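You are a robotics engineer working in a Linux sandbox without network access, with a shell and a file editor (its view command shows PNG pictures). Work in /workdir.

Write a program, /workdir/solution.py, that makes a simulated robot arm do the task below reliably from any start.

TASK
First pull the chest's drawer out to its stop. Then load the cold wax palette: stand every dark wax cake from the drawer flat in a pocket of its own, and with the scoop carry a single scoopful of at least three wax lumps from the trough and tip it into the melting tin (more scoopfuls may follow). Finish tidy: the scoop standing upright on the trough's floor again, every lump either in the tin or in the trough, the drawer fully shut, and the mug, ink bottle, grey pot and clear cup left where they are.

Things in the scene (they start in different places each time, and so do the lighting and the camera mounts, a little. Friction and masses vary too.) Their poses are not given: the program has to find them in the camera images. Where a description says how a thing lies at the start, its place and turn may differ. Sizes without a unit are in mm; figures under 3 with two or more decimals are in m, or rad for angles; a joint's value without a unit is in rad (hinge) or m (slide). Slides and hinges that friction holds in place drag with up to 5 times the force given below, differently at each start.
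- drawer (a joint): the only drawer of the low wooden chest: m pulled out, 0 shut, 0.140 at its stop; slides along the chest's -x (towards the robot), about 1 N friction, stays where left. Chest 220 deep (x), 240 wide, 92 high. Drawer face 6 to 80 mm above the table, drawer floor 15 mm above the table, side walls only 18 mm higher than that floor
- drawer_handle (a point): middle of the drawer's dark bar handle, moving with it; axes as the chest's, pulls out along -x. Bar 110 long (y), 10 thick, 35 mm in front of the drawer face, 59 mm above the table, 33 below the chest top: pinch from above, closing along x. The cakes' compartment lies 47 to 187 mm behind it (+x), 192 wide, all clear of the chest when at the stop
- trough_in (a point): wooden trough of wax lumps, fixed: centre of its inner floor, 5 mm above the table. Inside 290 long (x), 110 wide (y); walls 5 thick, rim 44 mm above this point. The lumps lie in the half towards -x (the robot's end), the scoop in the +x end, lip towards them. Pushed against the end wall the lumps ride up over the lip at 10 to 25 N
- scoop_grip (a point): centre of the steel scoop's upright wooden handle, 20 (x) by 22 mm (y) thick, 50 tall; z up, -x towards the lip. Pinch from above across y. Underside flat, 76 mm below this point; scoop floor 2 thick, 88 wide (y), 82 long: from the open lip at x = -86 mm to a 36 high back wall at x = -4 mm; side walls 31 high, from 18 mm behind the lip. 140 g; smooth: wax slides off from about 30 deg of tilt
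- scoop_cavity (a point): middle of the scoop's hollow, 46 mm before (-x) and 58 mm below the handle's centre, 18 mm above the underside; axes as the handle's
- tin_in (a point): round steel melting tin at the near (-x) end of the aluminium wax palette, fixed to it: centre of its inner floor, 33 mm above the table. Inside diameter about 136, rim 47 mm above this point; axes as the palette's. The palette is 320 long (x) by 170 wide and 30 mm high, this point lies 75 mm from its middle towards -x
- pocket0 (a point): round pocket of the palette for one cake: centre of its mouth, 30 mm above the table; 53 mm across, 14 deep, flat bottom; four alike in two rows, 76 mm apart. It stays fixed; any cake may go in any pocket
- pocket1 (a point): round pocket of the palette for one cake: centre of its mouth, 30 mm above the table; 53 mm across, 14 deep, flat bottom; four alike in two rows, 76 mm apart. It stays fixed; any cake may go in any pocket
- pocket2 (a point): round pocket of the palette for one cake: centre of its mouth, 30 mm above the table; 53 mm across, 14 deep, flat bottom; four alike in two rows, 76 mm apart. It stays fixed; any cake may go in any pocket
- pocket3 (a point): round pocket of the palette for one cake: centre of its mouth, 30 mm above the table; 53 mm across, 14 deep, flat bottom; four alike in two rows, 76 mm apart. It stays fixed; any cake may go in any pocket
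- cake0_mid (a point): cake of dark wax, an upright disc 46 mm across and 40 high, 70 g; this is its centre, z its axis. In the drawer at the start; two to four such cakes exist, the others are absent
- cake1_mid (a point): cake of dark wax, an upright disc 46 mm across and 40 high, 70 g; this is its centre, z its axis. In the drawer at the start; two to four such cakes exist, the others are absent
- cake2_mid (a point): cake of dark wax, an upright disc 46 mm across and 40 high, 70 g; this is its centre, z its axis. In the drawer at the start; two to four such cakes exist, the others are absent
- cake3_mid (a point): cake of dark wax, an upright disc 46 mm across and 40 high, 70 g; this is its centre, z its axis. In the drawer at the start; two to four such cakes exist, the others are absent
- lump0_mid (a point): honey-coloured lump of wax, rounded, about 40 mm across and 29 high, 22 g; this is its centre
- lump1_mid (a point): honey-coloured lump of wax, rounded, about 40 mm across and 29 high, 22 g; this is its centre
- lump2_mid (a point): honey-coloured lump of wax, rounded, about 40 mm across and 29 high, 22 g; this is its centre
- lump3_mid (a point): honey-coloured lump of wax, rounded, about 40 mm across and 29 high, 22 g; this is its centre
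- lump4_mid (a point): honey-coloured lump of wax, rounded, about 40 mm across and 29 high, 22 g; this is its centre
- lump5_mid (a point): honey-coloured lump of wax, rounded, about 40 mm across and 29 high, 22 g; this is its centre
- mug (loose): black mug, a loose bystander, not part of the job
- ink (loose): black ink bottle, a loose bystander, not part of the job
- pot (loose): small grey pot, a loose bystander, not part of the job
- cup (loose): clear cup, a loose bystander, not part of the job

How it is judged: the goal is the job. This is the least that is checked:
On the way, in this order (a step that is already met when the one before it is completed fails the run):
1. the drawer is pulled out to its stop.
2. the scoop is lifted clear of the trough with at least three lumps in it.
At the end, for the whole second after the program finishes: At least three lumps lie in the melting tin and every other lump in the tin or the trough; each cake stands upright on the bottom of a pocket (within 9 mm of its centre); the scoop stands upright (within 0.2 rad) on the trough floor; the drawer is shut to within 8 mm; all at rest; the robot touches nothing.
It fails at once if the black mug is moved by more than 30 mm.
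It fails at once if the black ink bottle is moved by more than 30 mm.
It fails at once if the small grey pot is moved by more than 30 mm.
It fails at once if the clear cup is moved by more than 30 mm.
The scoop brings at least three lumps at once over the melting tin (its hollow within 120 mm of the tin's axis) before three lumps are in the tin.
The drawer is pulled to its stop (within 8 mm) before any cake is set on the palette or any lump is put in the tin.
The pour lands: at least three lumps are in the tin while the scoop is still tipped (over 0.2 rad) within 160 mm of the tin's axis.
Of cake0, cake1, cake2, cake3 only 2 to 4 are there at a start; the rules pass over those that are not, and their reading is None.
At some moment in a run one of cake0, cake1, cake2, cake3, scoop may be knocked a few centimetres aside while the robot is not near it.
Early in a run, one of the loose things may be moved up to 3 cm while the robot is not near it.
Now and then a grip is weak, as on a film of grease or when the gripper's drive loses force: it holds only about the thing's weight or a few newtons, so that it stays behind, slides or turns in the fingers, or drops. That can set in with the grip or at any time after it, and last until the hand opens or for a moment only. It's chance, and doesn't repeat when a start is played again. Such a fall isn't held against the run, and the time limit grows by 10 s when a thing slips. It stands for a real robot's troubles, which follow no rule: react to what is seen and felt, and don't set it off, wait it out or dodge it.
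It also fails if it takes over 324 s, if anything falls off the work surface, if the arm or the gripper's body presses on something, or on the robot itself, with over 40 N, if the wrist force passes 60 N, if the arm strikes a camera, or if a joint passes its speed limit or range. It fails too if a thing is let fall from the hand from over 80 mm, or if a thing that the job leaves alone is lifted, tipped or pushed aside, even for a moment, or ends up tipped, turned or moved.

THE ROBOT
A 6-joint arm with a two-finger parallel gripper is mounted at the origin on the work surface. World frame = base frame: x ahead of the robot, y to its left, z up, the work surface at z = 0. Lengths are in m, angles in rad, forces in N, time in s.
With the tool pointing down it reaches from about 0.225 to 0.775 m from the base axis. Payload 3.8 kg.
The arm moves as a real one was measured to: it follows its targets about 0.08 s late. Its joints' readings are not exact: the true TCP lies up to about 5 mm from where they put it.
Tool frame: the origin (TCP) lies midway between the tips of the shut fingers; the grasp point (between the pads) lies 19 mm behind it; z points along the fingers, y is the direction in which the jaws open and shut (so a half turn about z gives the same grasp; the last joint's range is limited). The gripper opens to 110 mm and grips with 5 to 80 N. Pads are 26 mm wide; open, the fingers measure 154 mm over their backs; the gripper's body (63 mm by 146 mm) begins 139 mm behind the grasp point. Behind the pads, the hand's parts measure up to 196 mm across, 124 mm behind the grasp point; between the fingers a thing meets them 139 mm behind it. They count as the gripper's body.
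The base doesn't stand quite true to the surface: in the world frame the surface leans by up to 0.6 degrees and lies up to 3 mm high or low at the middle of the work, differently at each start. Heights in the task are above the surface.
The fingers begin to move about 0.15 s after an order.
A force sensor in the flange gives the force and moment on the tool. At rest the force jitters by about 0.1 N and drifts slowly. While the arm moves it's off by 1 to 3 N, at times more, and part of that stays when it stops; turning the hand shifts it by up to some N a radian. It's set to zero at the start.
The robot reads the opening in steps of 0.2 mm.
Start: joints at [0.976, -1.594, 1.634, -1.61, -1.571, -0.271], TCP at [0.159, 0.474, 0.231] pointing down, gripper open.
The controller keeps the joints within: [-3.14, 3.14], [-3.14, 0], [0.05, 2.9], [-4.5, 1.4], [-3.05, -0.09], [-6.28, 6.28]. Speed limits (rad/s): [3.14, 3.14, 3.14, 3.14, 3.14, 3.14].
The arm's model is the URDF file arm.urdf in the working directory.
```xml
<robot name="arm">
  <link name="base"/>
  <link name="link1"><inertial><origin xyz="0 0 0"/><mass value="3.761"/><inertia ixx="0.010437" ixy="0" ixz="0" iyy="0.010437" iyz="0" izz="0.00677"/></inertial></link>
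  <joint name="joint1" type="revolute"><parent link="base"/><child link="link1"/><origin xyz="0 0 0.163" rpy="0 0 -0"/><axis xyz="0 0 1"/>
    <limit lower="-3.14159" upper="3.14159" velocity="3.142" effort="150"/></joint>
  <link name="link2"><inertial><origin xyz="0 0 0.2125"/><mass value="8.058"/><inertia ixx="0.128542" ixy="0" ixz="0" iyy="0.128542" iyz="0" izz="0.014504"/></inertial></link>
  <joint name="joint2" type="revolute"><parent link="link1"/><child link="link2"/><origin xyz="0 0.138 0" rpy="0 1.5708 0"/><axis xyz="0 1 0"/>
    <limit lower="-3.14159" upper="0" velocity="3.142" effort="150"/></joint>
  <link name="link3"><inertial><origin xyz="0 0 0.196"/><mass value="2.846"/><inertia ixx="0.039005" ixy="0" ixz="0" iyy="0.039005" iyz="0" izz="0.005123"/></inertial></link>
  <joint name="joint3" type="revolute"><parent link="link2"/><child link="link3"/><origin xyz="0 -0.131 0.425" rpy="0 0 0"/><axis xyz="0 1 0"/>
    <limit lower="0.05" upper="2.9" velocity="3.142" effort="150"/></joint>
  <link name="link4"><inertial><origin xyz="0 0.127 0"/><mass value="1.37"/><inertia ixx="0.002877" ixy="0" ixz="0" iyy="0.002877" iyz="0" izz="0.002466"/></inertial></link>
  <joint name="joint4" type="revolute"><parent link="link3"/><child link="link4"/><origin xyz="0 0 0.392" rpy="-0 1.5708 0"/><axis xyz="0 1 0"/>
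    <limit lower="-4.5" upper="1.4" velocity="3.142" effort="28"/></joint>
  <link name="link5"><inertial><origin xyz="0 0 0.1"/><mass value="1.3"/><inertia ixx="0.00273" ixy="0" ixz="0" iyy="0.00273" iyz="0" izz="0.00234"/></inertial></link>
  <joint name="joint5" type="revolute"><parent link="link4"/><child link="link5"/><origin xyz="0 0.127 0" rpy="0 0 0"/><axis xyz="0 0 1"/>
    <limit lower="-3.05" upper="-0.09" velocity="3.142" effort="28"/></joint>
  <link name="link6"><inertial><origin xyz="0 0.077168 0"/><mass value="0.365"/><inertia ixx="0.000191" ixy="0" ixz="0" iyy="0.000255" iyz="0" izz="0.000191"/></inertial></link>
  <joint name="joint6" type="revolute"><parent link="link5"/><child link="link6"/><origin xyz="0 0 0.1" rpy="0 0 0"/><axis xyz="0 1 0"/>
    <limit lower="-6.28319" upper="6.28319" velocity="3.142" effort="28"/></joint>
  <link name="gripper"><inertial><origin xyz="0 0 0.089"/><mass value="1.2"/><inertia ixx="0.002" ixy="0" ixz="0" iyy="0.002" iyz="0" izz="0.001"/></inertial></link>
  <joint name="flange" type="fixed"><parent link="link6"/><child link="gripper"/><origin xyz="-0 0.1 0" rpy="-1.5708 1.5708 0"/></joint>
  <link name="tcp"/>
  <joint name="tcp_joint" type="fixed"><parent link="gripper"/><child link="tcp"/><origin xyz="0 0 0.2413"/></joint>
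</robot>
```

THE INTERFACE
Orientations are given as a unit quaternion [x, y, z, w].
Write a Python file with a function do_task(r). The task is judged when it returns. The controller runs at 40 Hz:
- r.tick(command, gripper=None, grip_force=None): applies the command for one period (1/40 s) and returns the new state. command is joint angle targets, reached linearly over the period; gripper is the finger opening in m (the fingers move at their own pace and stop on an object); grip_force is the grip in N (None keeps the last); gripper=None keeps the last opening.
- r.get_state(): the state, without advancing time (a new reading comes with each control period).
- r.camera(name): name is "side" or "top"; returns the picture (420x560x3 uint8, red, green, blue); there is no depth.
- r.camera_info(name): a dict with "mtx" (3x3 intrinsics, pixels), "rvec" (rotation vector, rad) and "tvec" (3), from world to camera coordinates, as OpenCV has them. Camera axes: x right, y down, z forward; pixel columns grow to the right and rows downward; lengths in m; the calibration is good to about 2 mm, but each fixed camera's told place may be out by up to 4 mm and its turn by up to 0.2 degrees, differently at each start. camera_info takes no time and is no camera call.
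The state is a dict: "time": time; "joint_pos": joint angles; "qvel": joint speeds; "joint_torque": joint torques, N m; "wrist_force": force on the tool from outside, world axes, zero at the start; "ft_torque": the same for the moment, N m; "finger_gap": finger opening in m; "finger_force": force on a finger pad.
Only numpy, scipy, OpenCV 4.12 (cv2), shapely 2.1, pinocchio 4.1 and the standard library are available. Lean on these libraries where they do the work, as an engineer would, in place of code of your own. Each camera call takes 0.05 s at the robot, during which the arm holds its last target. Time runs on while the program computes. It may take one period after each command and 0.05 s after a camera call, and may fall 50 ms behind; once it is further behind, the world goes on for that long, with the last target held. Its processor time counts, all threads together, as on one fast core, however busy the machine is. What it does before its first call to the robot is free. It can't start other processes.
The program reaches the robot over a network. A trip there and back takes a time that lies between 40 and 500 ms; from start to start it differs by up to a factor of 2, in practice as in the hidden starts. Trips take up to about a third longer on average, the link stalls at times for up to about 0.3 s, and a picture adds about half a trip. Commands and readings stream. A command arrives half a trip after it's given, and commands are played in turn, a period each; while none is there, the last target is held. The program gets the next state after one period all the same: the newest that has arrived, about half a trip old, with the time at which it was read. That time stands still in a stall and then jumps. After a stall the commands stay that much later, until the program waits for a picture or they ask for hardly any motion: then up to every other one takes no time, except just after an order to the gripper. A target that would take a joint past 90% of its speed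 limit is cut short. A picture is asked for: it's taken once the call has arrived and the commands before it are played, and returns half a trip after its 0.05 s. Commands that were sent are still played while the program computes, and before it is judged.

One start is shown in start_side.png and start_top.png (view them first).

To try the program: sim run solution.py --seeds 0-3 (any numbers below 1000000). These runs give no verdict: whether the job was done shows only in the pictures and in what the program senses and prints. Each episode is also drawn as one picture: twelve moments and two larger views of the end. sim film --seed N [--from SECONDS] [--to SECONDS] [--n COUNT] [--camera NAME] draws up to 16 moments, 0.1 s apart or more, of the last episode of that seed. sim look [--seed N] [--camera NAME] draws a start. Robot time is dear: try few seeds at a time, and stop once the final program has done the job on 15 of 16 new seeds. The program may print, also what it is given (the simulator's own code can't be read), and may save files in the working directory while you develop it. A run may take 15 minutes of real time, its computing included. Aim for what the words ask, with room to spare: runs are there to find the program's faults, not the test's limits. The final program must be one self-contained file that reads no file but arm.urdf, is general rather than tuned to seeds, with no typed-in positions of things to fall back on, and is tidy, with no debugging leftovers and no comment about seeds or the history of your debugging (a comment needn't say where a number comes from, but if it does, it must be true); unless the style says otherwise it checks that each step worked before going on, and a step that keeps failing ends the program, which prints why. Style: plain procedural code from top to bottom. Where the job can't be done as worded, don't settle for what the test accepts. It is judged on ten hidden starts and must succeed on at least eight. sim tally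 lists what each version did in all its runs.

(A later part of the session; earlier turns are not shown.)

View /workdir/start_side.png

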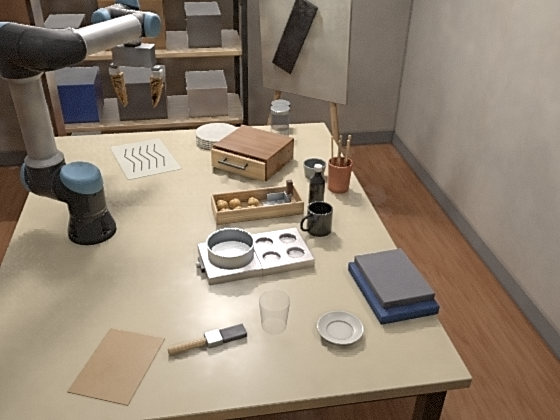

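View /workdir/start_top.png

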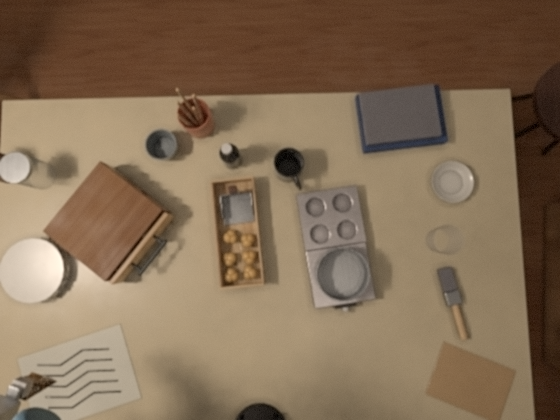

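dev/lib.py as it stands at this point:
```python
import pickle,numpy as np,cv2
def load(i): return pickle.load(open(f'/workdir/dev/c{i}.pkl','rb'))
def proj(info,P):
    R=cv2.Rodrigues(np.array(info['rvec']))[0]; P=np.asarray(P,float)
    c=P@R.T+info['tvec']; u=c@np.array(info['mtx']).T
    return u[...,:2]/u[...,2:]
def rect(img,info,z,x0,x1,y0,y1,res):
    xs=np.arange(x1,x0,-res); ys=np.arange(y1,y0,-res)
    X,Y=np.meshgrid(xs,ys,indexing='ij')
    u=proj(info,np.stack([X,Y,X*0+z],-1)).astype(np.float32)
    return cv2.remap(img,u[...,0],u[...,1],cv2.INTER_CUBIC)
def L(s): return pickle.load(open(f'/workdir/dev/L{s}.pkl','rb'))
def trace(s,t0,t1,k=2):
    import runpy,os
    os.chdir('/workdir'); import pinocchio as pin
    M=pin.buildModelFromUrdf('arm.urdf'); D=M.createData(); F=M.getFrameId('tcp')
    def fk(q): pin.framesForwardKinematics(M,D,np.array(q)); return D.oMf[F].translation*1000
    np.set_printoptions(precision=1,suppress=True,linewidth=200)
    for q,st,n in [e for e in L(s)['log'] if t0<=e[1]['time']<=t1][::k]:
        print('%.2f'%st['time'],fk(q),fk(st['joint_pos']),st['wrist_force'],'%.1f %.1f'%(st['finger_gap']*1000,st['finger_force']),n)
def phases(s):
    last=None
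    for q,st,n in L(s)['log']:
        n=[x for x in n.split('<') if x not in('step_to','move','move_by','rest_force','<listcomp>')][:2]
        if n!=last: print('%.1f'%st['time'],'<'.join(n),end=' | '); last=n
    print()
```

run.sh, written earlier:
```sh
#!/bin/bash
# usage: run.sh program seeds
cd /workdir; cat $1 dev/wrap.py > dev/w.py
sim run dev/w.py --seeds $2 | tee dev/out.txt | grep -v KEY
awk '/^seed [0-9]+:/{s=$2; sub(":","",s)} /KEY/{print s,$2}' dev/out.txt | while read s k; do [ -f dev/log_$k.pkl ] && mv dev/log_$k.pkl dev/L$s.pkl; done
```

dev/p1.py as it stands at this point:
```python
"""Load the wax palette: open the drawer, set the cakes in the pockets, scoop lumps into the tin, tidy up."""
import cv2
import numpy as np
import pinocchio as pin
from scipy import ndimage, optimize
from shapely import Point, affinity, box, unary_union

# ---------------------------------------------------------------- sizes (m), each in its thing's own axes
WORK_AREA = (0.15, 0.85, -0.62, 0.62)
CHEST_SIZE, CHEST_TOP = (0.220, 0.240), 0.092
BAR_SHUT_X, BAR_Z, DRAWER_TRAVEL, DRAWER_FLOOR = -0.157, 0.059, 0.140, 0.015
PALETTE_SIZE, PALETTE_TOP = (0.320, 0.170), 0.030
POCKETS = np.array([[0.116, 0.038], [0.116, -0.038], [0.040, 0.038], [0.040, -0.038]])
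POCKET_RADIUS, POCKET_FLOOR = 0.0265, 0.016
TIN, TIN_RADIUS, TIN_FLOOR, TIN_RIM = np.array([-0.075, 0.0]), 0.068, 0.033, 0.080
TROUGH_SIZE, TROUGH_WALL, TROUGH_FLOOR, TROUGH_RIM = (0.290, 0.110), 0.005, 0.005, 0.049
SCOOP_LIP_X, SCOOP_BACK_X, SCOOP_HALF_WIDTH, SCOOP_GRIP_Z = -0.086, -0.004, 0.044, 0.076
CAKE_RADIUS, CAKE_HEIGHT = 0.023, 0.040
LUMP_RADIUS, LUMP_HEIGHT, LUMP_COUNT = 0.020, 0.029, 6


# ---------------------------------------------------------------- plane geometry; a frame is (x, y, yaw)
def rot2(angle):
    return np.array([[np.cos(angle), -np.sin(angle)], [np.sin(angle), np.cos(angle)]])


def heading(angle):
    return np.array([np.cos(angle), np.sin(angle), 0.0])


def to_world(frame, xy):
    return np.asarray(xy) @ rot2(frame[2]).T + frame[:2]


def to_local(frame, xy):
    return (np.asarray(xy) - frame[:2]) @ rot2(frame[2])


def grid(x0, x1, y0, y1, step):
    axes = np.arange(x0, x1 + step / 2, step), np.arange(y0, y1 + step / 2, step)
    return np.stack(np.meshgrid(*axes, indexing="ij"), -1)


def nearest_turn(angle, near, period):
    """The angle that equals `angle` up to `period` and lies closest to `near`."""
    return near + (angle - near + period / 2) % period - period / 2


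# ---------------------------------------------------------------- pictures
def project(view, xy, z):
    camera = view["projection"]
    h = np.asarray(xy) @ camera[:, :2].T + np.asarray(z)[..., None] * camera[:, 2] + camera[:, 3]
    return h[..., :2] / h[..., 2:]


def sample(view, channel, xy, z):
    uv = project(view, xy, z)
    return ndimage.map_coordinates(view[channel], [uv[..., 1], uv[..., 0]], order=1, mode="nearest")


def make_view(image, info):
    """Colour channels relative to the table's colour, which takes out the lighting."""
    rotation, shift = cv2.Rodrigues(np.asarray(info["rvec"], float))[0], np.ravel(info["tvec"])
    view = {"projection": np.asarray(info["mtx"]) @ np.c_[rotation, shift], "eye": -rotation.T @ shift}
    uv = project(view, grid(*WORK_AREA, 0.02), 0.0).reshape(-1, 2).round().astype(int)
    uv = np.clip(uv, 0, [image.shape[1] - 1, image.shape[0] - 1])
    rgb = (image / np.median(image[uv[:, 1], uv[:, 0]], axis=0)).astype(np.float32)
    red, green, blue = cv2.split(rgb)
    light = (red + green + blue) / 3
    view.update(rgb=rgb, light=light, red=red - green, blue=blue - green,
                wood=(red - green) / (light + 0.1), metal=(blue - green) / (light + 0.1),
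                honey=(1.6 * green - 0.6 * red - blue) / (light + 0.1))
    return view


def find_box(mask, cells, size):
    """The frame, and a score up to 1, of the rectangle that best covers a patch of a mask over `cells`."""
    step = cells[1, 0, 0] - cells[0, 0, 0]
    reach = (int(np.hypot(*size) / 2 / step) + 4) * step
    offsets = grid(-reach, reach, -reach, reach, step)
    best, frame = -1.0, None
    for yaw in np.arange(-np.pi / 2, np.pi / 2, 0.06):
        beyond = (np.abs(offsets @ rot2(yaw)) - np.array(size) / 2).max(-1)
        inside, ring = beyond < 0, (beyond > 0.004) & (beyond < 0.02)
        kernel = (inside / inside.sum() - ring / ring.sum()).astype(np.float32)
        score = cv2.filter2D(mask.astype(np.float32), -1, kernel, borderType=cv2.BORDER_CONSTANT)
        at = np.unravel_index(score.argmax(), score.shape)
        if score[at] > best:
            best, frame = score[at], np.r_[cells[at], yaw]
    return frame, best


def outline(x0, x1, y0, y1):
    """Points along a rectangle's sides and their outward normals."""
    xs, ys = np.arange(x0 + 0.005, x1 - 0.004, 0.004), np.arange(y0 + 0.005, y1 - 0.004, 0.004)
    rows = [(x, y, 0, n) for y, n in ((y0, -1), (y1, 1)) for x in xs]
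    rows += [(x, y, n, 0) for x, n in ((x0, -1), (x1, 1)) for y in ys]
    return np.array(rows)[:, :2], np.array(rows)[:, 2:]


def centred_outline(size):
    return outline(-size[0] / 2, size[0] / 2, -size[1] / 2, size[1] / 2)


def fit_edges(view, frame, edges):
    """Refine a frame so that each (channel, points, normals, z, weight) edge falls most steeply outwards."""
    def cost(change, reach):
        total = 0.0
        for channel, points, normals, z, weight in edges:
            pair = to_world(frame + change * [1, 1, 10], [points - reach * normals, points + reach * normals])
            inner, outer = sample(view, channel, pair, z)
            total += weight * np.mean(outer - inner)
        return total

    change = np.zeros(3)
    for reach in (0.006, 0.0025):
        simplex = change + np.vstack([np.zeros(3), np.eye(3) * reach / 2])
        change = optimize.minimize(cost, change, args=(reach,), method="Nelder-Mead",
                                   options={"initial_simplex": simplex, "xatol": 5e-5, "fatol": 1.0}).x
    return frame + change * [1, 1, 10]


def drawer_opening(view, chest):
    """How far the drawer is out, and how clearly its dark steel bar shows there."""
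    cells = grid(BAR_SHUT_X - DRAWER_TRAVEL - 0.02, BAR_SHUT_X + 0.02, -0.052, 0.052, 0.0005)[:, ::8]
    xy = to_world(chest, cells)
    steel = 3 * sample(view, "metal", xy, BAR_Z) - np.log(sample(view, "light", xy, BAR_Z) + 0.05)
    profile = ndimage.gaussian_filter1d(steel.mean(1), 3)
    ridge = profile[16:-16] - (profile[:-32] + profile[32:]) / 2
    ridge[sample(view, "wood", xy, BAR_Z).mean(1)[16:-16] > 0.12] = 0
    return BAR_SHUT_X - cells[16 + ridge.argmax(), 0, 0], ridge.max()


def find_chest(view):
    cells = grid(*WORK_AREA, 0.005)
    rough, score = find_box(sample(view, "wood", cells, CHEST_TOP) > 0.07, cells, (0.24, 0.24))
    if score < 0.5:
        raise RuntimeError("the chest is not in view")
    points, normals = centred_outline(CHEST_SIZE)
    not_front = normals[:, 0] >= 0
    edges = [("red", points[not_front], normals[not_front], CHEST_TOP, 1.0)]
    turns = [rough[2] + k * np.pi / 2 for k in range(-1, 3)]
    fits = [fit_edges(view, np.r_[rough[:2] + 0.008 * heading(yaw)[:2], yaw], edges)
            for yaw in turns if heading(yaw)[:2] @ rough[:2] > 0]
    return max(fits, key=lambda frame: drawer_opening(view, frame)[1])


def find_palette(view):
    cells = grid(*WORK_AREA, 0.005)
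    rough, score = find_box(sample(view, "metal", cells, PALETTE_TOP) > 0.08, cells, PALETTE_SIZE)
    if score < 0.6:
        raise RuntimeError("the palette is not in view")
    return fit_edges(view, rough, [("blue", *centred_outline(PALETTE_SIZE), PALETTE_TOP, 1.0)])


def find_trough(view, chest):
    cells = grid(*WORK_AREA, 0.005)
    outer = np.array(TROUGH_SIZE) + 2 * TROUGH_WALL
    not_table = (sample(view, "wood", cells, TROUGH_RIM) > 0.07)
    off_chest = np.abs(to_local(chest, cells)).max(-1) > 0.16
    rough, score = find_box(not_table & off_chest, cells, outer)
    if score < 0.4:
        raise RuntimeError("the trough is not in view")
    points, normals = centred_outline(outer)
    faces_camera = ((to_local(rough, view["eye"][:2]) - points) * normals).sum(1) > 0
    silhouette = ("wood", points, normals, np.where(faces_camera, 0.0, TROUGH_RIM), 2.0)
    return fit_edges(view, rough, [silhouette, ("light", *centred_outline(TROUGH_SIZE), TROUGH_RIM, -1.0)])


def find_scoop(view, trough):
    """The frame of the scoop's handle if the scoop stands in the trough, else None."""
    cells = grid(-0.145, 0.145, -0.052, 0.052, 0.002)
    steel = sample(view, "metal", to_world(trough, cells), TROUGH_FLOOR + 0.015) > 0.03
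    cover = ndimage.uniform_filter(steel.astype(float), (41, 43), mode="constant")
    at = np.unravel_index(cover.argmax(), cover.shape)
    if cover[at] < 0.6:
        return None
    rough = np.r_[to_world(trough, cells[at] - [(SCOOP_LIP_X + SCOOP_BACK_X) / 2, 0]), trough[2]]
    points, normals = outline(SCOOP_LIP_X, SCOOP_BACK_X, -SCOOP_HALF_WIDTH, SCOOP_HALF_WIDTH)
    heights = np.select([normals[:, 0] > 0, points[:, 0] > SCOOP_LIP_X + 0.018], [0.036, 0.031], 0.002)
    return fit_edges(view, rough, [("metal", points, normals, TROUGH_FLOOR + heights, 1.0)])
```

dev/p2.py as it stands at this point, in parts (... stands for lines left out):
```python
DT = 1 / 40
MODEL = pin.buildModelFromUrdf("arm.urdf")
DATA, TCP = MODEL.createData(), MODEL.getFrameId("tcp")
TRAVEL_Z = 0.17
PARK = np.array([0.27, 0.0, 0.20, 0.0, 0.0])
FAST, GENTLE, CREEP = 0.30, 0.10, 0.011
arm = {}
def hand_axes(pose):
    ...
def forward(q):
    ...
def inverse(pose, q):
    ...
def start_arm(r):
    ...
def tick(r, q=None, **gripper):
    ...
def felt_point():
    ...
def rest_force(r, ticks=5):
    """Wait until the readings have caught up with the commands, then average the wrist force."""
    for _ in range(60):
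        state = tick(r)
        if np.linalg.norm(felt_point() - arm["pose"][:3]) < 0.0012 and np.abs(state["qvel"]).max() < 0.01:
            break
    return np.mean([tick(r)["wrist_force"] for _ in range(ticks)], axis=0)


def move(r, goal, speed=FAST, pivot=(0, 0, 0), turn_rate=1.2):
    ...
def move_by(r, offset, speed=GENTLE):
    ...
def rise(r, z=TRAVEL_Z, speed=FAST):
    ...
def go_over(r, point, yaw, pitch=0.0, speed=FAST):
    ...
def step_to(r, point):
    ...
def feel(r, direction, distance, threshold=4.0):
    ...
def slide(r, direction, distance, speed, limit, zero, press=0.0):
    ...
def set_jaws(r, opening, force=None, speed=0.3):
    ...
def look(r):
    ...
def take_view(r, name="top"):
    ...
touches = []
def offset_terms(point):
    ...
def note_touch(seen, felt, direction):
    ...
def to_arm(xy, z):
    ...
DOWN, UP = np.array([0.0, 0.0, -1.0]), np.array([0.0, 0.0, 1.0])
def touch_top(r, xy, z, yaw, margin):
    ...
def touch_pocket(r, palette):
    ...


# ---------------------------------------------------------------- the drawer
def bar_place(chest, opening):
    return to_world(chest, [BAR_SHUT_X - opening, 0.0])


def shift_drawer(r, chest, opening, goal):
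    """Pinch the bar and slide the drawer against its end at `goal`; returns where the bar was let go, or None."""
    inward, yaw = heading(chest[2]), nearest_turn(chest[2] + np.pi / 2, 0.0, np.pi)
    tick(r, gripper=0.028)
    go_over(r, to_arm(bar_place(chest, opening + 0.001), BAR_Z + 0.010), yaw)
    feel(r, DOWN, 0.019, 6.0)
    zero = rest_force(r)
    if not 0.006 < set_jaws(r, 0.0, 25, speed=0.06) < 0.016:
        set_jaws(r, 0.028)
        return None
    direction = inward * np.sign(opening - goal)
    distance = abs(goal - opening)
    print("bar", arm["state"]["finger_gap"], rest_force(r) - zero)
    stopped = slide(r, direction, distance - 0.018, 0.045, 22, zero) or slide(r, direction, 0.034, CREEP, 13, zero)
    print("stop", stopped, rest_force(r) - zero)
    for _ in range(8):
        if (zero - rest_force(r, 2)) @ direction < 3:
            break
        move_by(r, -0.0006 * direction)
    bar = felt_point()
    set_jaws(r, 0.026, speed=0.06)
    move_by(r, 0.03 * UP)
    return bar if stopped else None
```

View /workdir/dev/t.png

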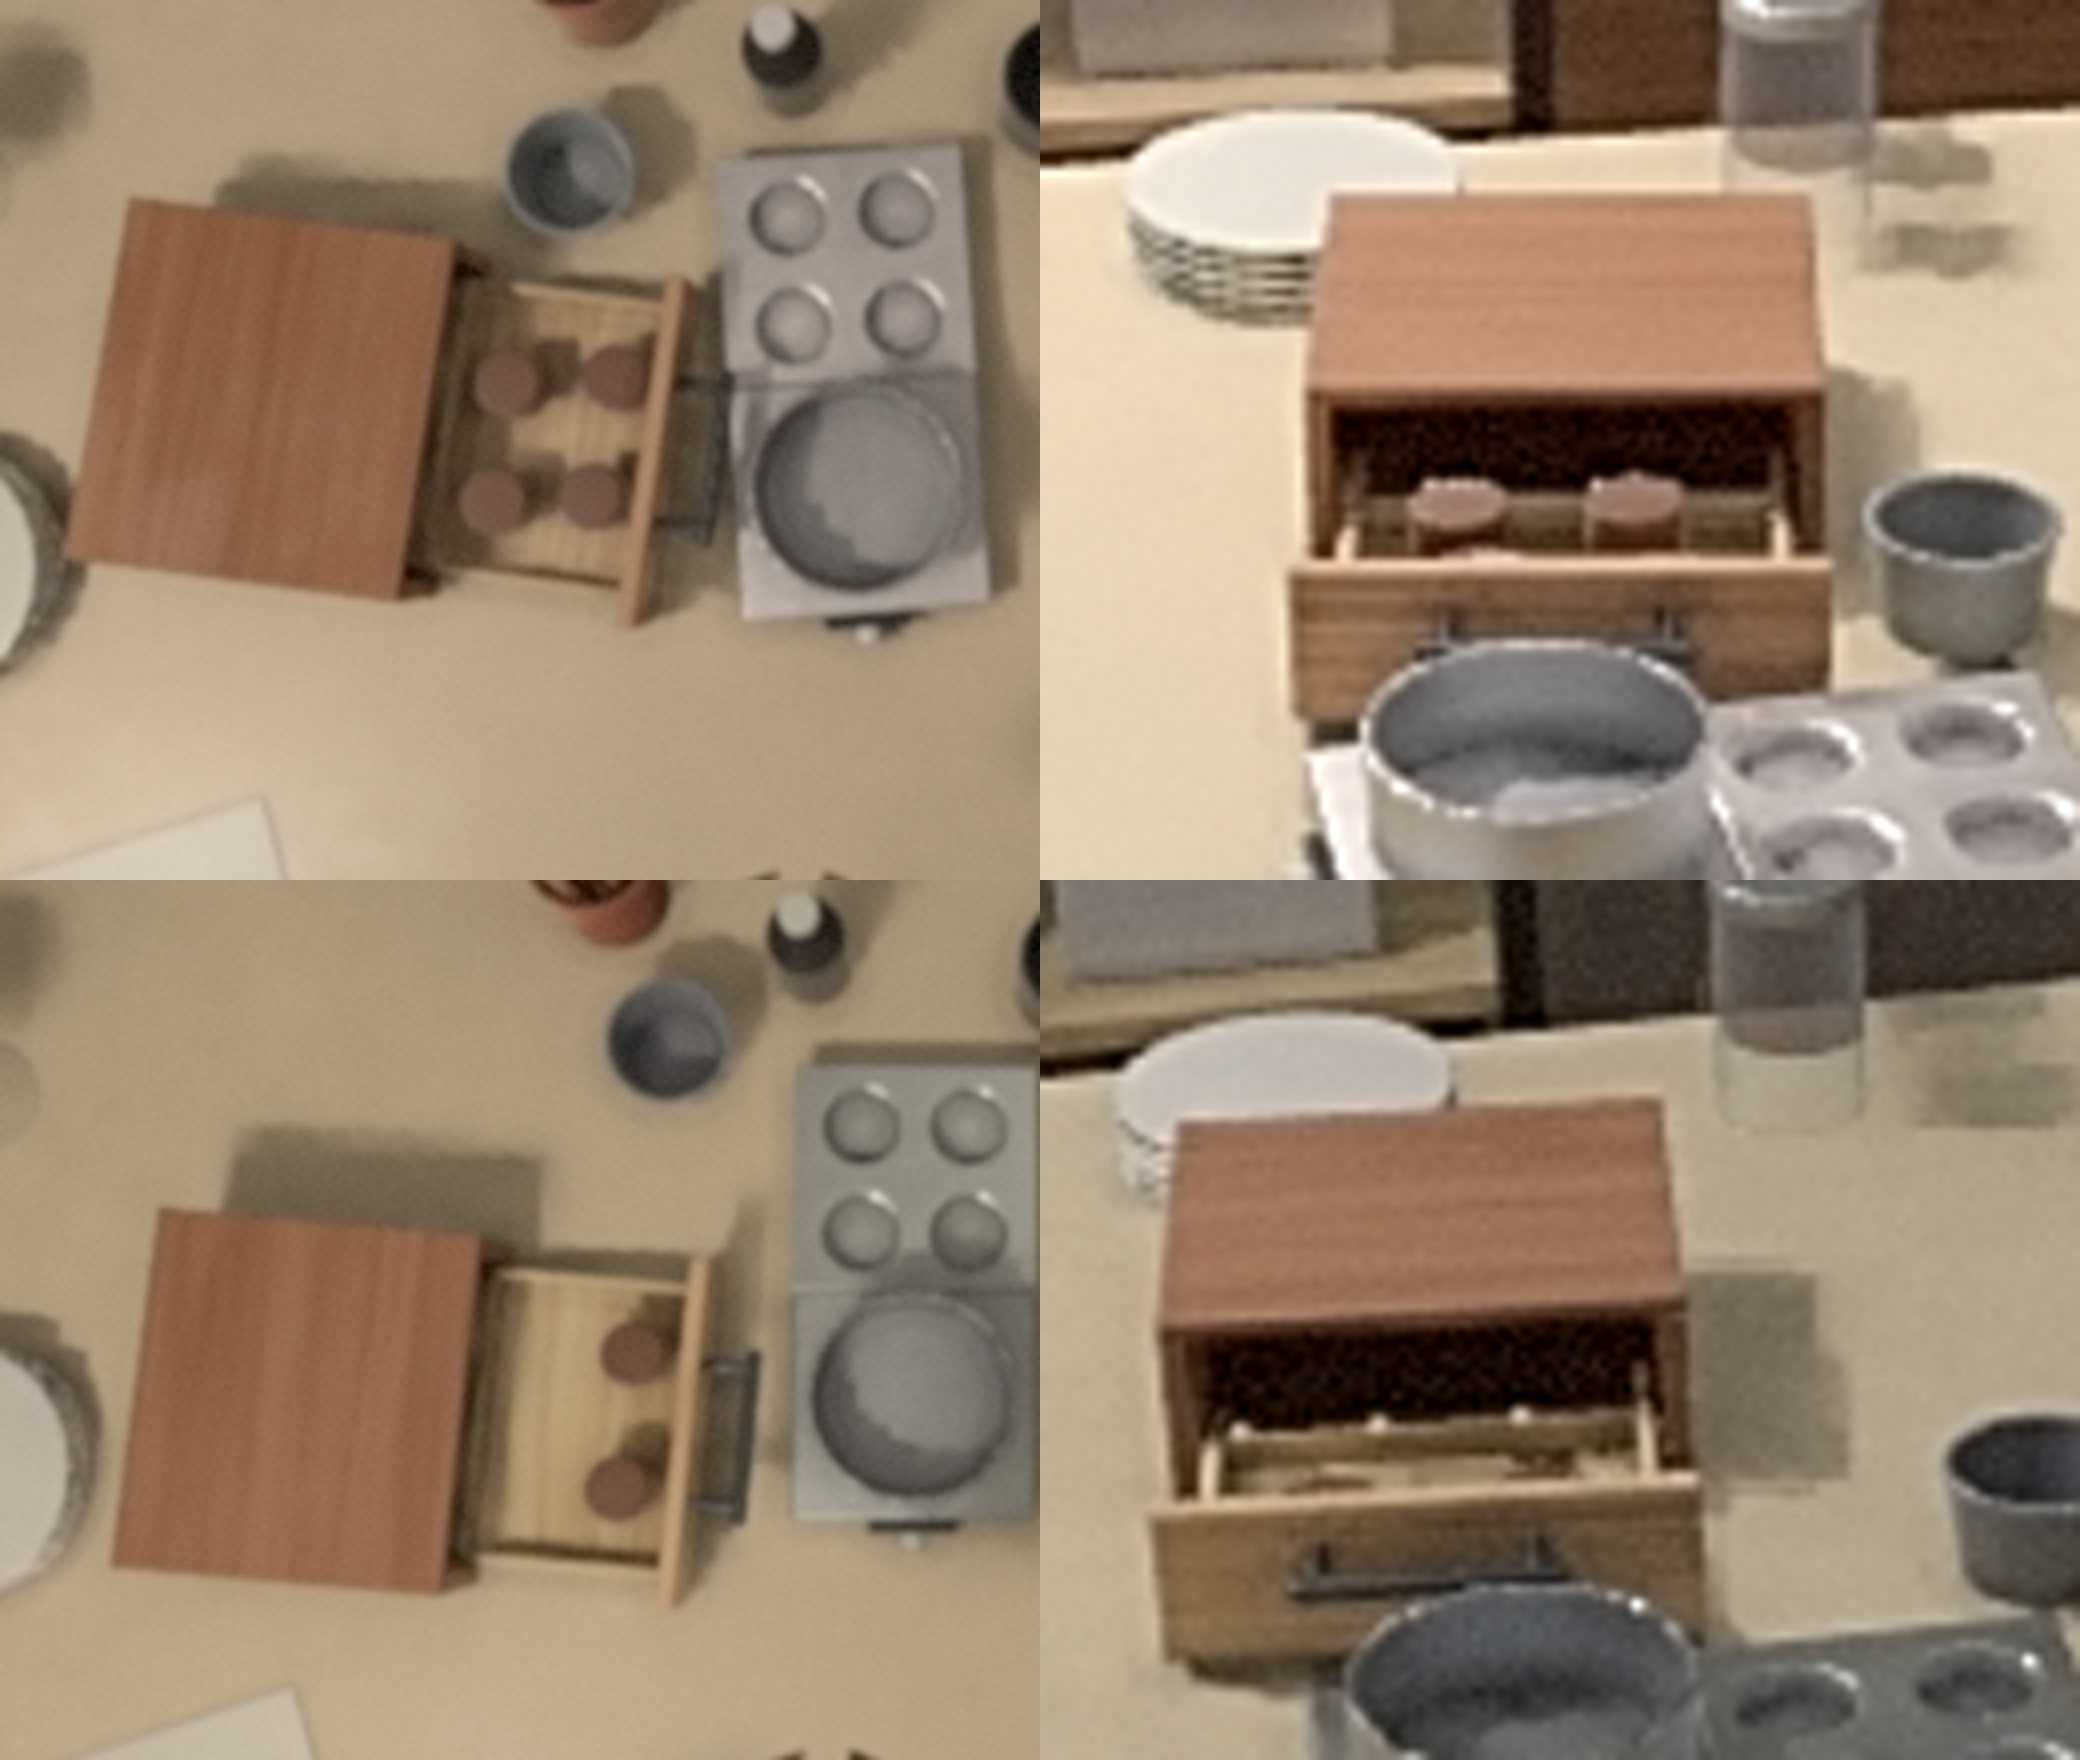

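```bash
cd /workdir; cat > dev/t2.py <<'E'
import sys,time;sys.path.insert(0,'dev')
from lib import *
from p1 import *
from shapely import LineString,Polygon
np.set_printoptions(precision=4,suppress=True,linewidth=200)
for i in range(24):
    d=load(i); v=make_view(np.mean(d['top'],0),d['top_info'])
    c=find_chest(v); p=find_palette(v); tr=find_trough(v,c); s=find_scoop(v,tr)
    bar=LineString(to_world(c,[[-.296,-.055],[-.296,.055]])); mid=LineString(to_world(c,[[-.296,-.013],[-.296,.013]]))
    tin=Point(to_world(p,TIN)).buffer(.07); T=Polygon(to_world(tr,[[-.15,-.06],[.15,-.06],[.15,.06],[-.15,.06]])); P=Polygon(to_world(p,[[-.16,-.085],[.16,-.085],[.16,.085],[-.16,.085]]))
    face=LineString(to_world(c,[[-.261,-.12],[-.261,.12]]))
    print(i,np.array([bar.distance(tin),mid.distance(tin),bar.distance(P),face.distance(P),bar.distance(T),mid.distance(T),face.distance(T),T.distance(P)])*1000, np.hypot(*to_world(c,[-.296,0])).round(3),to_world(p,TIN),np.hypot(*to_world(p,POCKETS).T).max().round(3),np.hypot(*s[:2]).round(3))
E
python3 dev/t2.py
```

```text
0 [ 26.2429  26.2429   0.      18.7243 281.271  281.4316 316.1526  85.113 ] 0.534 [ 0.5078 -0.0228] 0.702 0.718
1 [ 37.3299  39.5404  20.5705  50.7224 263.9605 268.9578 290.978   68.4148] 0.466 [ 0.4843 -0.0451] 0.68 0.649
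2 [ 29.8617  56.6675  11.1348  27.6449 247.3013 259.8013 261.37    59.0956] 0.387 [ 0.4485 -0.0716] 0.647 0.657
3 [ 17.0425  46.6298   0.       9.7142 247.7664 265.7325 251.5979  63.0291] 0.431 [ 0.4907 -0.0404] 0.685 0.65
4 [ 14.3604  29.2959   0.      12.8506 239.3231 254.8141 247.8814  54.2956] 0.403 [ 0.4318 -0.0719] 0.631 0.685
5 [414.216  443.0408 398.783  384.9905  51.4473  88.8996  32.3762 229.2612] 0.367 [ 0.3188 -0.3536] 0.653 0.635
6 [249.7771 256.2703 234.487  266.2988  11.526   15.5139  40.1961  92.3516] 0.497 [ 0.4067 -0.2275] 0.656 0.7
7 [113.7822 142.1321  97.6814  77.8402 379.1134 402.9869 370.9622  98.033 ] 0.399 [ 0.4273 -0.1196] 0.636 0.706
8 [293.2294 305.7997 251.5141 285.1159  95.1033  96.5753 127.8036  35.8543] 0.525 [ 0.3425 -0.2897] 0.628 0.717
9 [256.2818 284.6506 241.2565 225.6173  81.614  122.736   20.2989  42.564 ] 0.344 [ 0.4157 -0.2958] 0.685 0.726
10 [ 57.4163  91.1449  40.4124  27.9385 313.3097 334.4122 310.9124  96.2777] 0.443 [ 0.5124 -0.0582] 0.71 0.662
11 [313.623  334.8448 293.9179 283.2264  31.3627  63.0599  13.1699 142.2459] 0.417 [ 0.3369 -0.2683] 0.616 0.684
12 [123.6918 165.397   78.9401   6.859  466.4294 497.871  440.975  244.7799] 0.39 [0.5234 0.0289] 0.719 0.694
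13 [150.8045 191.9568 111.6291  38.0013 314.7966 348.6046 283.554   53.2289] 0.328 [ 0.5216 -0.0548] 0.717 0.69
14 [299.7673 317.6839 273.0313 262.1105  87.4006 110.4796  90.4118  33.9237] 0.351 [ 0.3261 -0.3411] 0.635 0.66
15 [239.7673 271.1367 223.2718 207.8223  61.5873  93.038   36.1105  39.0445] 0.452 [ 0.4832 -0.1997] 0.716 0.704
16 [ 62.6238  95.0992  47.1689  31.6772 253.0662 278.691  241.1398  32.5171] 0.418 [ 0.4694 -0.0397] 0.666 0.687
17 [269.4354 303.2381 252.5087 230.5789  33.8557  72.094   11.4402  98.9796] 0.422 [ 0.4627 -0.1916] 0.692 0.701
18 [484.1075 514.0524 466.5287 439.8057  91.3963 125.7966  62.3023 255.0305] 0.431 [ 0.3704 -0.3739] 0.694 0.679
19 [358.3301 391.2999 343.3093 316.3474 116.4183 157.9927  73.2695 119.1679] 0.336 [ 0.3636 -0.3636] 0.684 0.686
20 [340.5171 352.0884 270.3844 305.1974  11.4312  11.8309  45.811  137.6115] 0.572 [ 0.3951 -0.3064] 0.669 0.663
21 [275.918  301.0248 258.037  260.2212  35.7479  76.9664  18.8311 115.1425] 0.347 [ 0.391  -0.2983] 0.678 0.683
22 [315.0635 326.6705 288.1201 289.3976  57.7203  85.8321  73.5967  74.2445] 0.376 [ 0.3644 -0.3642] 0.678 0.694
23 [103.2444 141.0395  86.7652  54.7633 388.2861 423.1462 353.8576 123.2623] 0.419 [ 0.4355 -0.0942] 0.64 0.705
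```

```bash
cd /workdir; cat > dev/t3.py <<'E'
import sys,time;sys.path.insert(0,'dev')
from lib import *
from p1 import *
o=[]
for s in (0,1):
    d=L(s); v=make_view(np.mean([d['ims'][0][2],d['ims'][1][2]],0),d['top']); c=find_chest(v)
    v=make_view(np.mean([d['ims'][2][2],d['ims'][3][2]],0),d['top'])
    uv=project(v,to_world(c,grid(-.32,-.07,-.125,.125,0.0006)),.055).astype(np.float32)
    g=lambda a: cv2.remap(a,uv[...,0],uv[...,1],cv2.INTER_CUBIC)
    f=lambda a,k: np.repeat((128+k*g(a))[...,None],3,-1)
    o.append(np.hstack([g(v['rgb'])*170,f(v['wood'],300),f(v['metal'],400),f(v['wood']+v['metal'],300),f(v['red']+v['blue'],500)]))
cv2.imwrite('dev/t.png',np.clip(np.vstack(o),0,255).astype(np.uint8)[...,::-1])
E
python3 dev/t3.py
```

View /workdir/dev/t.png

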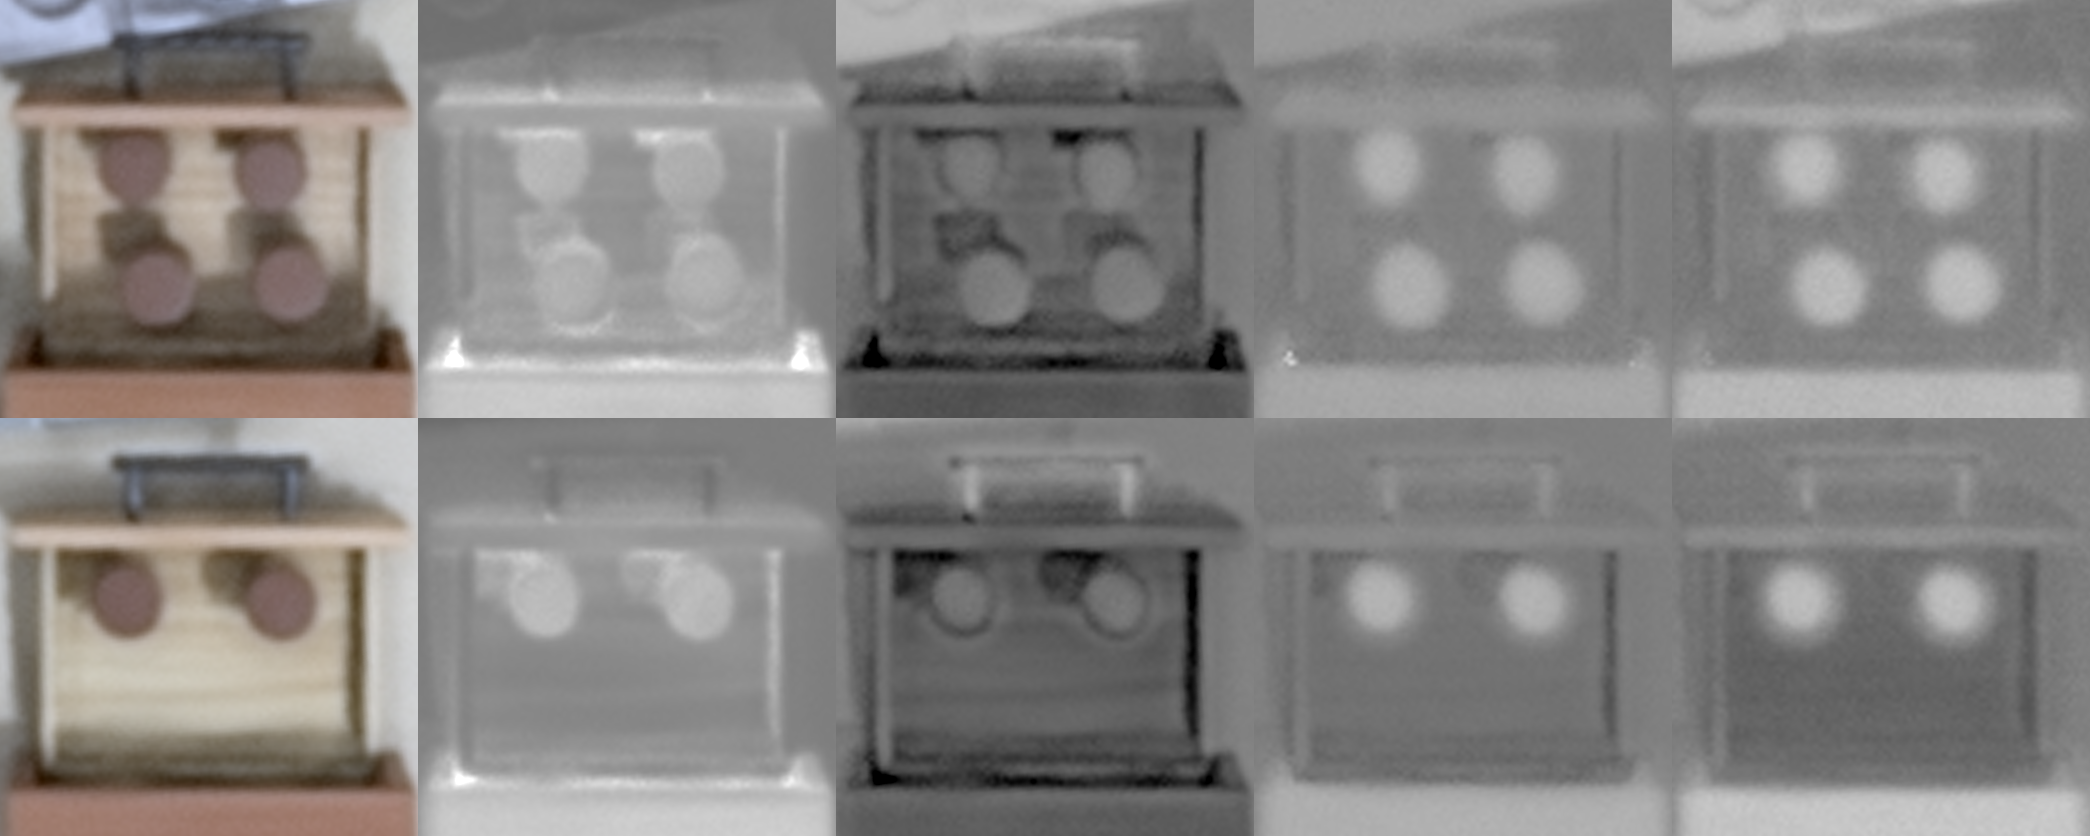

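```bash
cd /workdir; python3 - <<'E'
s=open('dev/p1.py').read()
s=s.replace('''honey=(1.6 * green - 0.6 * red - blue) / (light + 0.1))''','''honey=green - blue, mauve=np.minimum(red + blue - 2 * green, 2 * (red - green)))''')
s=s.replace("BAR_SHUT_X, BAR_Z, DRAWER_TRAVEL, DRAWER_FLOOR = -0.157","BAR_SHUT_X, BAR_Z, DRAWER_TRAVEL, DRAWER_FLOOR = -0.155")
s+='''

def ring(radius, count=36):
    angles = np.arange(count) * 2 * np.pi / count
    return radius * np.c_[np.cos(angles), np.sin(angles)]


def find_discs(score, cells, radius, level, spacing):
    """Centres of the patches, best first, where a map's mean over a disc exceeds `level`."""
    size = 2 * int(radius / (cells[1, 0, 0] - cells[0, 0, 0])) + 1
    disc = cv2.getStructuringElement(cv2.MORPH_ELLIPSE, (size, size)).astype(np.float32)
    mean = cv2.filter2D(score.astype(np.float32), -1, disc / disc.sum(), borderType=cv2.BORDER_CONSTANT)
    centres = []
    while mean.max() > level:
        centres.append(cells[np.unravel_index(mean.argmax(), mean.shape)])
        mean[np.linalg.norm(cells - centres[-1], axis=-1) < spacing] = level
    return centres


def fit_cake(view, xy, top):
    return fit_edges(view, np.r_[xy, 0], [("mauve", ring(CAKE_RADIUS - 0.001), ring(1.0), top, 1.0)])[:2]


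def cakes_in_drawer(view, chest):
    top = DRAWER_FLOOR + CAKE_HEIGHT
    front = BAR_SHUT_X - DRAWER_TRAVEL + 0.047
    cells = grid(front, front + 0.14, -0.096, 0.096, 0.002)
    xy = to_world(chest, cells)
    mauve = sample(view, "mauve", xy, top) / (sample(view, "light", xy, top) + 0.1)
    return [fit_cake(view, to_world(chest, c), top) for c in find_discs(mauve > 0.09, cells, 0.018, 0.6, 0.04)]
'''
open('dev/p1.py','w').write(s)
s=open('dev/p2.py').read()
s=s.replace('''    for _ in range(60):
        state = tick(r)
        if np.linalg.norm(felt_point() - arm["pose"][:3]) < 0.0012 and np.abs(state["qvel"]).max() < 0.01:
            break
''','''    still = set()
    for _ in range(80):
        state = tick(r)
        still = still | {state["time"]} if np.abs(state["qvel"]).max() < 0.008 else set()
        if len(still) > (2 if np.linalg.norm(felt_point() - arm["pose"][:3]) < 0.0005 else 10):
            break
''')
s=s[:s.index("def shift_drawer")]
s+='''def pull_drawer(r, scene, opening):
    """Pinch the bar and pull until the drawer stops; returns where the bar was let go, or None."""
    chest, tin = scene["chest"], to_world(scene["palette"], TIN)
    outward, yaw = -heading(chest[2]), nearest_turn(chest[2] + np.pi / 2, 0.0, np.pi)
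    tin_side = to_local(chest, tin)
    along = -0.022 * np.sign(tin_side[1]) if np.linalg.norm(tin - bar_place(chest, DRAWER_TRAVEL)) < 0.11 else 0.0
    tick(r, gripper=0.026)
    go_over(r, to_arm(to_world(chest, [BAR_SHUT_X - opening, along]), BAR_Z + 0.009), yaw)
    feel(r, DOWN, 0.016, 8.0)
    zero, bar = rest_force(r), None
    if 0.005 < set_jaws(r, 0.0, 25, speed=0.06) < 0.016:
        if (slide(r, outward, DRAWER_TRAVEL - opening - 0.014, 0.045, 20, zero)
                or slide(r, outward, 0.028, CREEP, 12, zero)):
            rest_force(r, 1)
            move_by(r, ((felt_point() - arm["pose"][:3]) @ outward - 0.0003) * outward)
            bar = arm["pose"][:3].copy()
    set_jaws(r, 0.018, speed=0.06)
    move_by(r, 0.03 * UP)
    return bar


def open_drawer(r, scene, view):
    chest = scene["chest"]
    for _ in range(4):
        bar = pull_drawer(r, scene, drawer_opening(view, chest)[0])
        view = look(r)
        opening = drawer_opening(view, chest)[0]
        if bar is not None and opening > DRAWER_TRAVEL - 0.006:
            seen = bar_place(chest, opening)
            print("bar", opening, (bar - to_arm(seen, BAR_Z)) @ heading(chest[2]))
            if abs((bar - to_arm(seen, BAR_Z)) @ heading(chest[2])) < 0.005:
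                note_touch(np.r_[seen, BAR_Z], bar, heading(chest[2]))
            return view
        print(f"the drawer is only {opening * 1000:.0f} mm out; pulling again")
    raise RuntimeError("the drawer does not come out to its stop")


def shut_drawer(r, scene, view):
    """Push on the top of the drawer's face with the edge of the shut fingers, behind and above the bar."""
    chest = scene["chest"]
    inward = heading(chest[2])
    for _ in range(3):
        opening = drawer_opening(view, chest)[0]
        tick(r, gripper=0.0, grip_force=40)
        go_over(r, to_arm(bar_place(chest, opening - 0.012), 0.086), chest[2])
        feel(r, DOWN, 0.016)
        zero = rest_force(r)
        stopped = slide(r, inward, opening - 0.004, 0.045, 20, zero) or slide(r, inward, 0.03, CREEP, 12, zero)
        move_by(r, -0.008 * inward)
        view = look(r)
        print("shut", stopped, drawer_opening(view, chest))
        if stopped and drawer_opening(view, chest)[0] < 0.006:
            return view
    raise RuntimeError("the drawer does not shut")


# ---------------------------------------------------------------- the cakes
CAKE_GRIP_Z, CAKE_OPENING = 0.020, 0.062


def finger_prints(xy, yaw, opening, thickness):
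    """Outline, seen from above, of the two fingers."""
    fingers = [box(-0.013, side * opening / 2, 0.013, side * (opening / 2 + thickness)) for side in (-1, 1)]
    return affinity.translate(affinity.rotate(unary_union(fingers), yaw, origin=(0, 0), use_radians=True), *xy)


def placed_box(frame, x0, x1, y0, y1):
    return affinity.translate(affinity.rotate(box(x0, y0, x1, y1), frame[2], origin=(0, 0), use_radians=True), *frame[:2])


def best_drawer_grasp(chest, cakes):
    """The cake and yaw with the most room for the fingers; jaws across the drawer where that is roomy enough."""
    front = BAR_SHUT_X - DRAWER_TRAVEL + 0.047
    walls = unary_union([placed_box(chest, front - 0.012, front, -0.12, 0.12),
                         placed_box(chest, -0.11, 0.11, -0.12, 0.12)])
    options = []
    for i, xy in enumerate(cakes):
        for turn in np.arange(-np.pi / 2, np.pi / 2, np.pi / 12):
            low = finger_prints(xy, chest[2] + turn, CAKE_OPENING, 0.010)
            room = [finger_prints(xy, chest[2] + turn, CAKE_OPENING, 0.025).distance(walls), 0.008]
            room += [low.distance(Point(other)) - CAKE_RADIUS for j, other in enumerate(cakes) if j != i]
            options.append((min(room) - 0.001 * abs(turn), i, chest[2] + turn))
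    _, i, yaw = max(options)
    return cakes[i], nearest_turn(yaw, 0.3, np.pi)


def holding(width):
    return abs(arm["state"]["finger_gap"] - width) < 0.005


def pick_cake(r, xy, base, yaw):
    tick(r, gripper=CAKE_OPENING)
    go_over(r, to_arm(xy, base + CAKE_HEIGHT + 0.005), yaw)
    feel(r, DOWN, CAKE_HEIGHT + 0.005 - CAKE_GRIP_Z)
    set_jaws(r, 0.03, 15, speed=0.06)
    print("cake gap", arm["state"]["finger_gap"], arm["state"]["finger_force"])
    move_by(r, 0.05 * UP)
    rest_force(r, 1)
    return holding(2 * CAKE_RADIUS)


def seat_cake(r, palette, pocket):
    """Lower the held cake into a pocket, trying spots around its centre if the cake lands on the rim."""
    yaw = nearest_turn(palette[2], arm["pose"][3], np.pi)
    floor = to_arm(to_world(palette, pocket), POCKET_FLOOR + CAKE_GRIP_Z)
    go_over(r, floor + 0.04 * UP, yaw)
    move_by(r, 0.021 * DOWN, 0.03)
    landings = []
    for offset in [np.zeros(2), *ring(0.004, 6)[[0, 3, 1, 4, 2, 5]] @ rot2(yaw).T, *ring(0.008, 10)]:
        if not holding(2 * CAKE_RADIUS):
            return False
        move(r, np.r_[floor[:2] + offset, arm["pose"][2:]], GENTLE)
        contact = feel(r, DOWN, arm["pose"][2] - floor[2] + 0.005)
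        print("landing", offset, None if contact is None else contact[2] - floor[2])
        if contact is None:
            break
        landings.append(contact)
        lowest, highest = min(landings, key=lambda p: p[2]), max(p[2] for p in landings)
        if contact[2] < floor[2] + 0.005 or contact[2] < highest - 0.009:
            break
        move_by(r, (max(highest, lowest[2] + 0.014) + 0.003 - contact[2]) * UP)
        if lowest[2] < highest - 0.009:
            move(r, np.r_[lowest[:2], arm["pose"][2:]], GENTLE)
            feel(r, DOWN, 0.025)
            break
    set_jaws(r, 0.058, speed=0.06)
    move_by(r, 0.03 * UP)
    return True


def load_cakes(r, scene, view):
    for pocket in POCKETS:
        cakes = cakes_in_drawer(view, scene["chest"])
        print(len(cakes), "cakes", arm["state"]["time"])
        if not cakes:
            break
        xy, yaw = best_drawer_grasp(scene["chest"], cakes)
        if pick_cake(r, xy, DRAWER_FLOOR, yaw):
            seat_cake(r, scene["palette"], pocket)
        view = look(r)
        print("seated at", to_local(scene["palette"], fit_cake(view, to_world(scene["palette"], pocket), 0.056)) - pocket)
    return view


# ---------------------------------------------------------------- the scoop
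SCOOP_TCP_Z = SCOOP_GRIP_Z - 0.022
LIP = np.array([SCOOP_LIP_X, 0.0, -SCOOP_TCP_Z])
HEEL = np.array([SCOOP_BACK_X, 0.0, -SCOOP_TCP_Z])
CARRY_PITCH = 0.3


def move_part(r, part, point, yaw, pitch, speed, turn_rate=0.6):
    """Move the held scoop so that its lip or heel goes straight to a point."""
    pose = np.r_[point, yaw, pitch]
    pose[:3] -= hand_axes(pose) @ part
    move(r, pose, speed, part, turn_rate)


def grasp_scoop(r, scoop):
    tick(r, gripper=0.06)
    go_over(r, to_arm(scoop[:2], TROUGH_FLOOR + SCOOP_GRIP_Z + 0.03), scoop[2])
    move(r, [*to_arm(scoop[:2], TROUGH_FLOOR + SCOOP_TCP_Z), scoop[2], 0], GENTLE)
    set_jaws(r, 0.0, 70, speed=0.06)
    print("scoop gap", arm["state"]["finger_gap"])
    return holding(0.021)


def fill_scoop(r, trough):
    """Run the held scoop along the trough's floor under the lumps, then tip it back and lift it."""
    ahead = -heading(trough[2])
    move_by(r, 0.004 * UP)
    x = to_local(trough, arm["pose"][:2])[0] - 0.003
    move(r, [*to_arm(to_world(trough, [x, 0]), TROUGH_FLOOR + SCOOP_TCP_Z + 0.005), trough[2], 0], GENTLE)
    zero = rest_force(r)
    print("floor", feel(r, DOWN, 0.012, 3.0), to_arm(to_world(trough, [x, 0]), TROUGH_FLOOR + SCOOP_TCP_Z))
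    end = to_arm(to_world(trough, [-TROUGH_SIZE[0] / 2 + 0.028 - SCOOP_LIP_X, 0]), 0)
    slide(r, ahead, (end - arm["pose"][:3]) @ ahead - 0.10, 0.03, 12, zero, press=2.0)
    for _ in range(5):
        blocked = slide(r, ahead, (end - arm["pose"][:3]) @ ahead, 0.014, 30, zero, press=2.0)
        print("push", blocked, (end - arm["pose"][:3]) @ ahead)
        if not blocked:
            break
        move_by(r, -0.008 * ahead)
    heel = arm["pose"][:3] + hand_axes(arm["pose"]) @ HEEL
    move_part(r, HEEL, heel + 0.005 * UP - 0.004 * ahead, trough[2], 0.55, GENTLE, 0.4)
    move_part(r, HEEL, to_arm(to_world(trough, [-0.01, 0]), 0.065), trough[2], 0.55, GENTLE)
    rest_force(r)
    take_view(r); take_view(r, "side")


def pour(r, scene):
    """Carry the scoop to the tin and tip it there, sideways to the arm so that the wrist has room."""
    tin = to_world(scene["palette"], TIN)
    bearing = np.arctan2(tin[1], tin[0])
    side = np.sign((scene["trough"][:2] - tin) @ heading(bearing + np.pi / 2)[:2])
    yaw = bearing + side * 1.2
    spot = tin + 0.02 * heading(yaw)[:2]
    move(r, np.r_[arm["pose"][:2], to_arm(tin, TIN_RIM + 0.018 + SCOOP_TCP_Z)[2], arm["pose"][3], CARRY_PITCH], GENTLE, turn_rate=0.6)
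    move_part(r, LIP, to_arm(spot, TIN_RIM + 0.042), yaw, CARRY_PITCH, 0.15, 0.8)
    take_view(r); take_view(r, "side")
    move_part(r, LIP, to_arm(spot, TIN_RIM + 0.008), yaw, -0.3, GENTLE)
    move_part(r, LIP, to_arm(spot, TIN_RIM + 0.003), yaw, -0.95, GENTLE, 0.3)
    for _ in range(30):
        tick(r)
    move_part(r, LIP, to_arm(spot, TIN_RIM + 0.03), yaw, -0.95, GENTLE)
    move_part(r, LIP, to_arm(spot, TIN_RIM + 0.04), yaw, 0.0, GENTLE, 0.9)


def stand_scoop(r, trough, x):
    go_over(r, to_arm(to_world(trough, [x, 0]), TROUGH_RIM + SCOOP_TCP_Z + 0.01), trough[2])
    move_by(r, 0.018 * DOWN)
    print("stand", feel(r, DOWN, 0.045), to_arm(to_world(trough, [x, 0]), TROUGH_FLOOR + SCOOP_TCP_Z))
    set_jaws(r, 0.05, speed=0.06)
    move_by(r, 0.06 * UP)
'''
open('dev/p2.py','w').write(s)
E
cat > dev/p3.py <<'E'

def do_task(r):
    start_arm(r)
    view = take_view(r)
    chest, palette = find_chest(view), find_palette(view)
    trough = find_trough(view, chest)
    scene = dict(chest=chest, palette=palette, trough=trough)
    touch_top(r, to_world(chest, [-0.08, 0]), CHEST_TOP, nearest_turn(chest[2] + np.pi / 2, 0.0, np.pi), 0.014)
    touch_pocket(r, palette)
    view = open_drawer(r, scene, view)
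    view = load_cakes(r, scene, view)
    grasp_scoop(r, find_scoop(view, trough))
    fill_scoop(r, trough)
    pour(r, scene)
    look(r); take_view(r, "side")
    stand_scoop(r, trough, 0.112)
    view = look(r)
    shut_drawer(r, scene, view)
E
cat dev/p1.py dev/p2.py dev/p3.py > dev/a.py; time dev/run.sh dev/a.py 4-5
```

```text
seed 4: ran (123.76 s, 0.53 s of it while the program computed)
  peaks (forces smoothed over 0.04 s; joint_speed as a share of its limit): {'wrist_N': 23.45, 'joint_speed': 0.64}
  printed:
    span 0.028239793837290687
    span 0.03863831359341996
    palette offset [0.0039 0.0012 0.0061] 17.5833
    bar 0.13900000000000004 -0.0014713841571077422
    3 cakes 29.8583
    cake gap 0.043491999999999996 15.0000268543954
    landing [0. 0.] 0.0003552196604675109
    seated at [0.0006 0.0038]
    2 cakes 44.4333
    cake gap 0.043325999999999996 14.999887166923145
    landing [0. 0.] 0.0005393544093864264
    seated at [-0.0077 -0.0013]
    1 cakes 59.05
    cake gap 0.043325999999999996 14.999838189869479
    landing [0. 0.] 0.003034712867951532
    seated at [ 0.006  -0.0032]
    0 cakes 73.0417
    scoop gap 0.01909
    floor [ 0.6256 -0.2903  0.0654] [ 0.6256 -0.2903  0.0652]
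    push False -0.00017132462152758633
    stand [ 0.6081 -0.2902  0.0655] [ 0.6081 -0.2902  0.0652]
    shut True (np.float64(-0.002000000000000085), np.float32(0.3423711))
seed 5: ran (201.45 s, 0.66 s of it while the program computed)
  peaks (forces smoothed over 0.04 s; joint_speed as a share of its limit): {'wrist_N': 36.86, 'joint_speed': 0.65}
  printed:
    span 0.02829230231375001
    span 0.038532009426170126
    palette offset [ 0.0017 -0.0023 -0.    ] 20.5083
    bar 0.13850000000000004 -0.0014714926709985736
    4 cakes 34.8583
    cake gap 0.043325999999999996 14.999430108182423
    landing [0. 0.] 0.005340654737077365
    landing [ 0.004  -0.0005] 0.01795420344228945
    seated at [-0.0047  0.0095]
    3 cakes 54.7583
    cake gap 0.042828 14.999288784034945
    landing [0. 0.] 0.001438964981477192
    seated at [-0.     -0.0017]
    2 cakes 70.8167
    cake gap 0.042828 14.999375618345034
    landing [0. 0.] 0.0003801230789558796
    seated at [-0.0044  0.0075]
    1 cakes 86.7083
    cake gap 0.042828 14.999102482477138
    landing [0. 0.] 0.0008245030568489811
    seated at [-0.002   0.0117]
    scoop gap 0.018924
    floor [ 0.6423 -0.0059  0.0623] [ 0.6423 -0.0059  0.0619]
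    push False -0.00029411322048971165
    stand [ 0.6274 -0.0048  0.0802] [ 0.6274 -0.0048  0.0619]
    shut True (np.float64(-0.0015000000000000846), np.float32(0.3663024))
seed 4 drawn, picture: /workdir/pics/film_30_4.png
seed 5 drawn, picture: /workdir/pics/film_30_5.png
2 run

real	3m38.622s
user	0m0.049s
sys	0m0.012s
```

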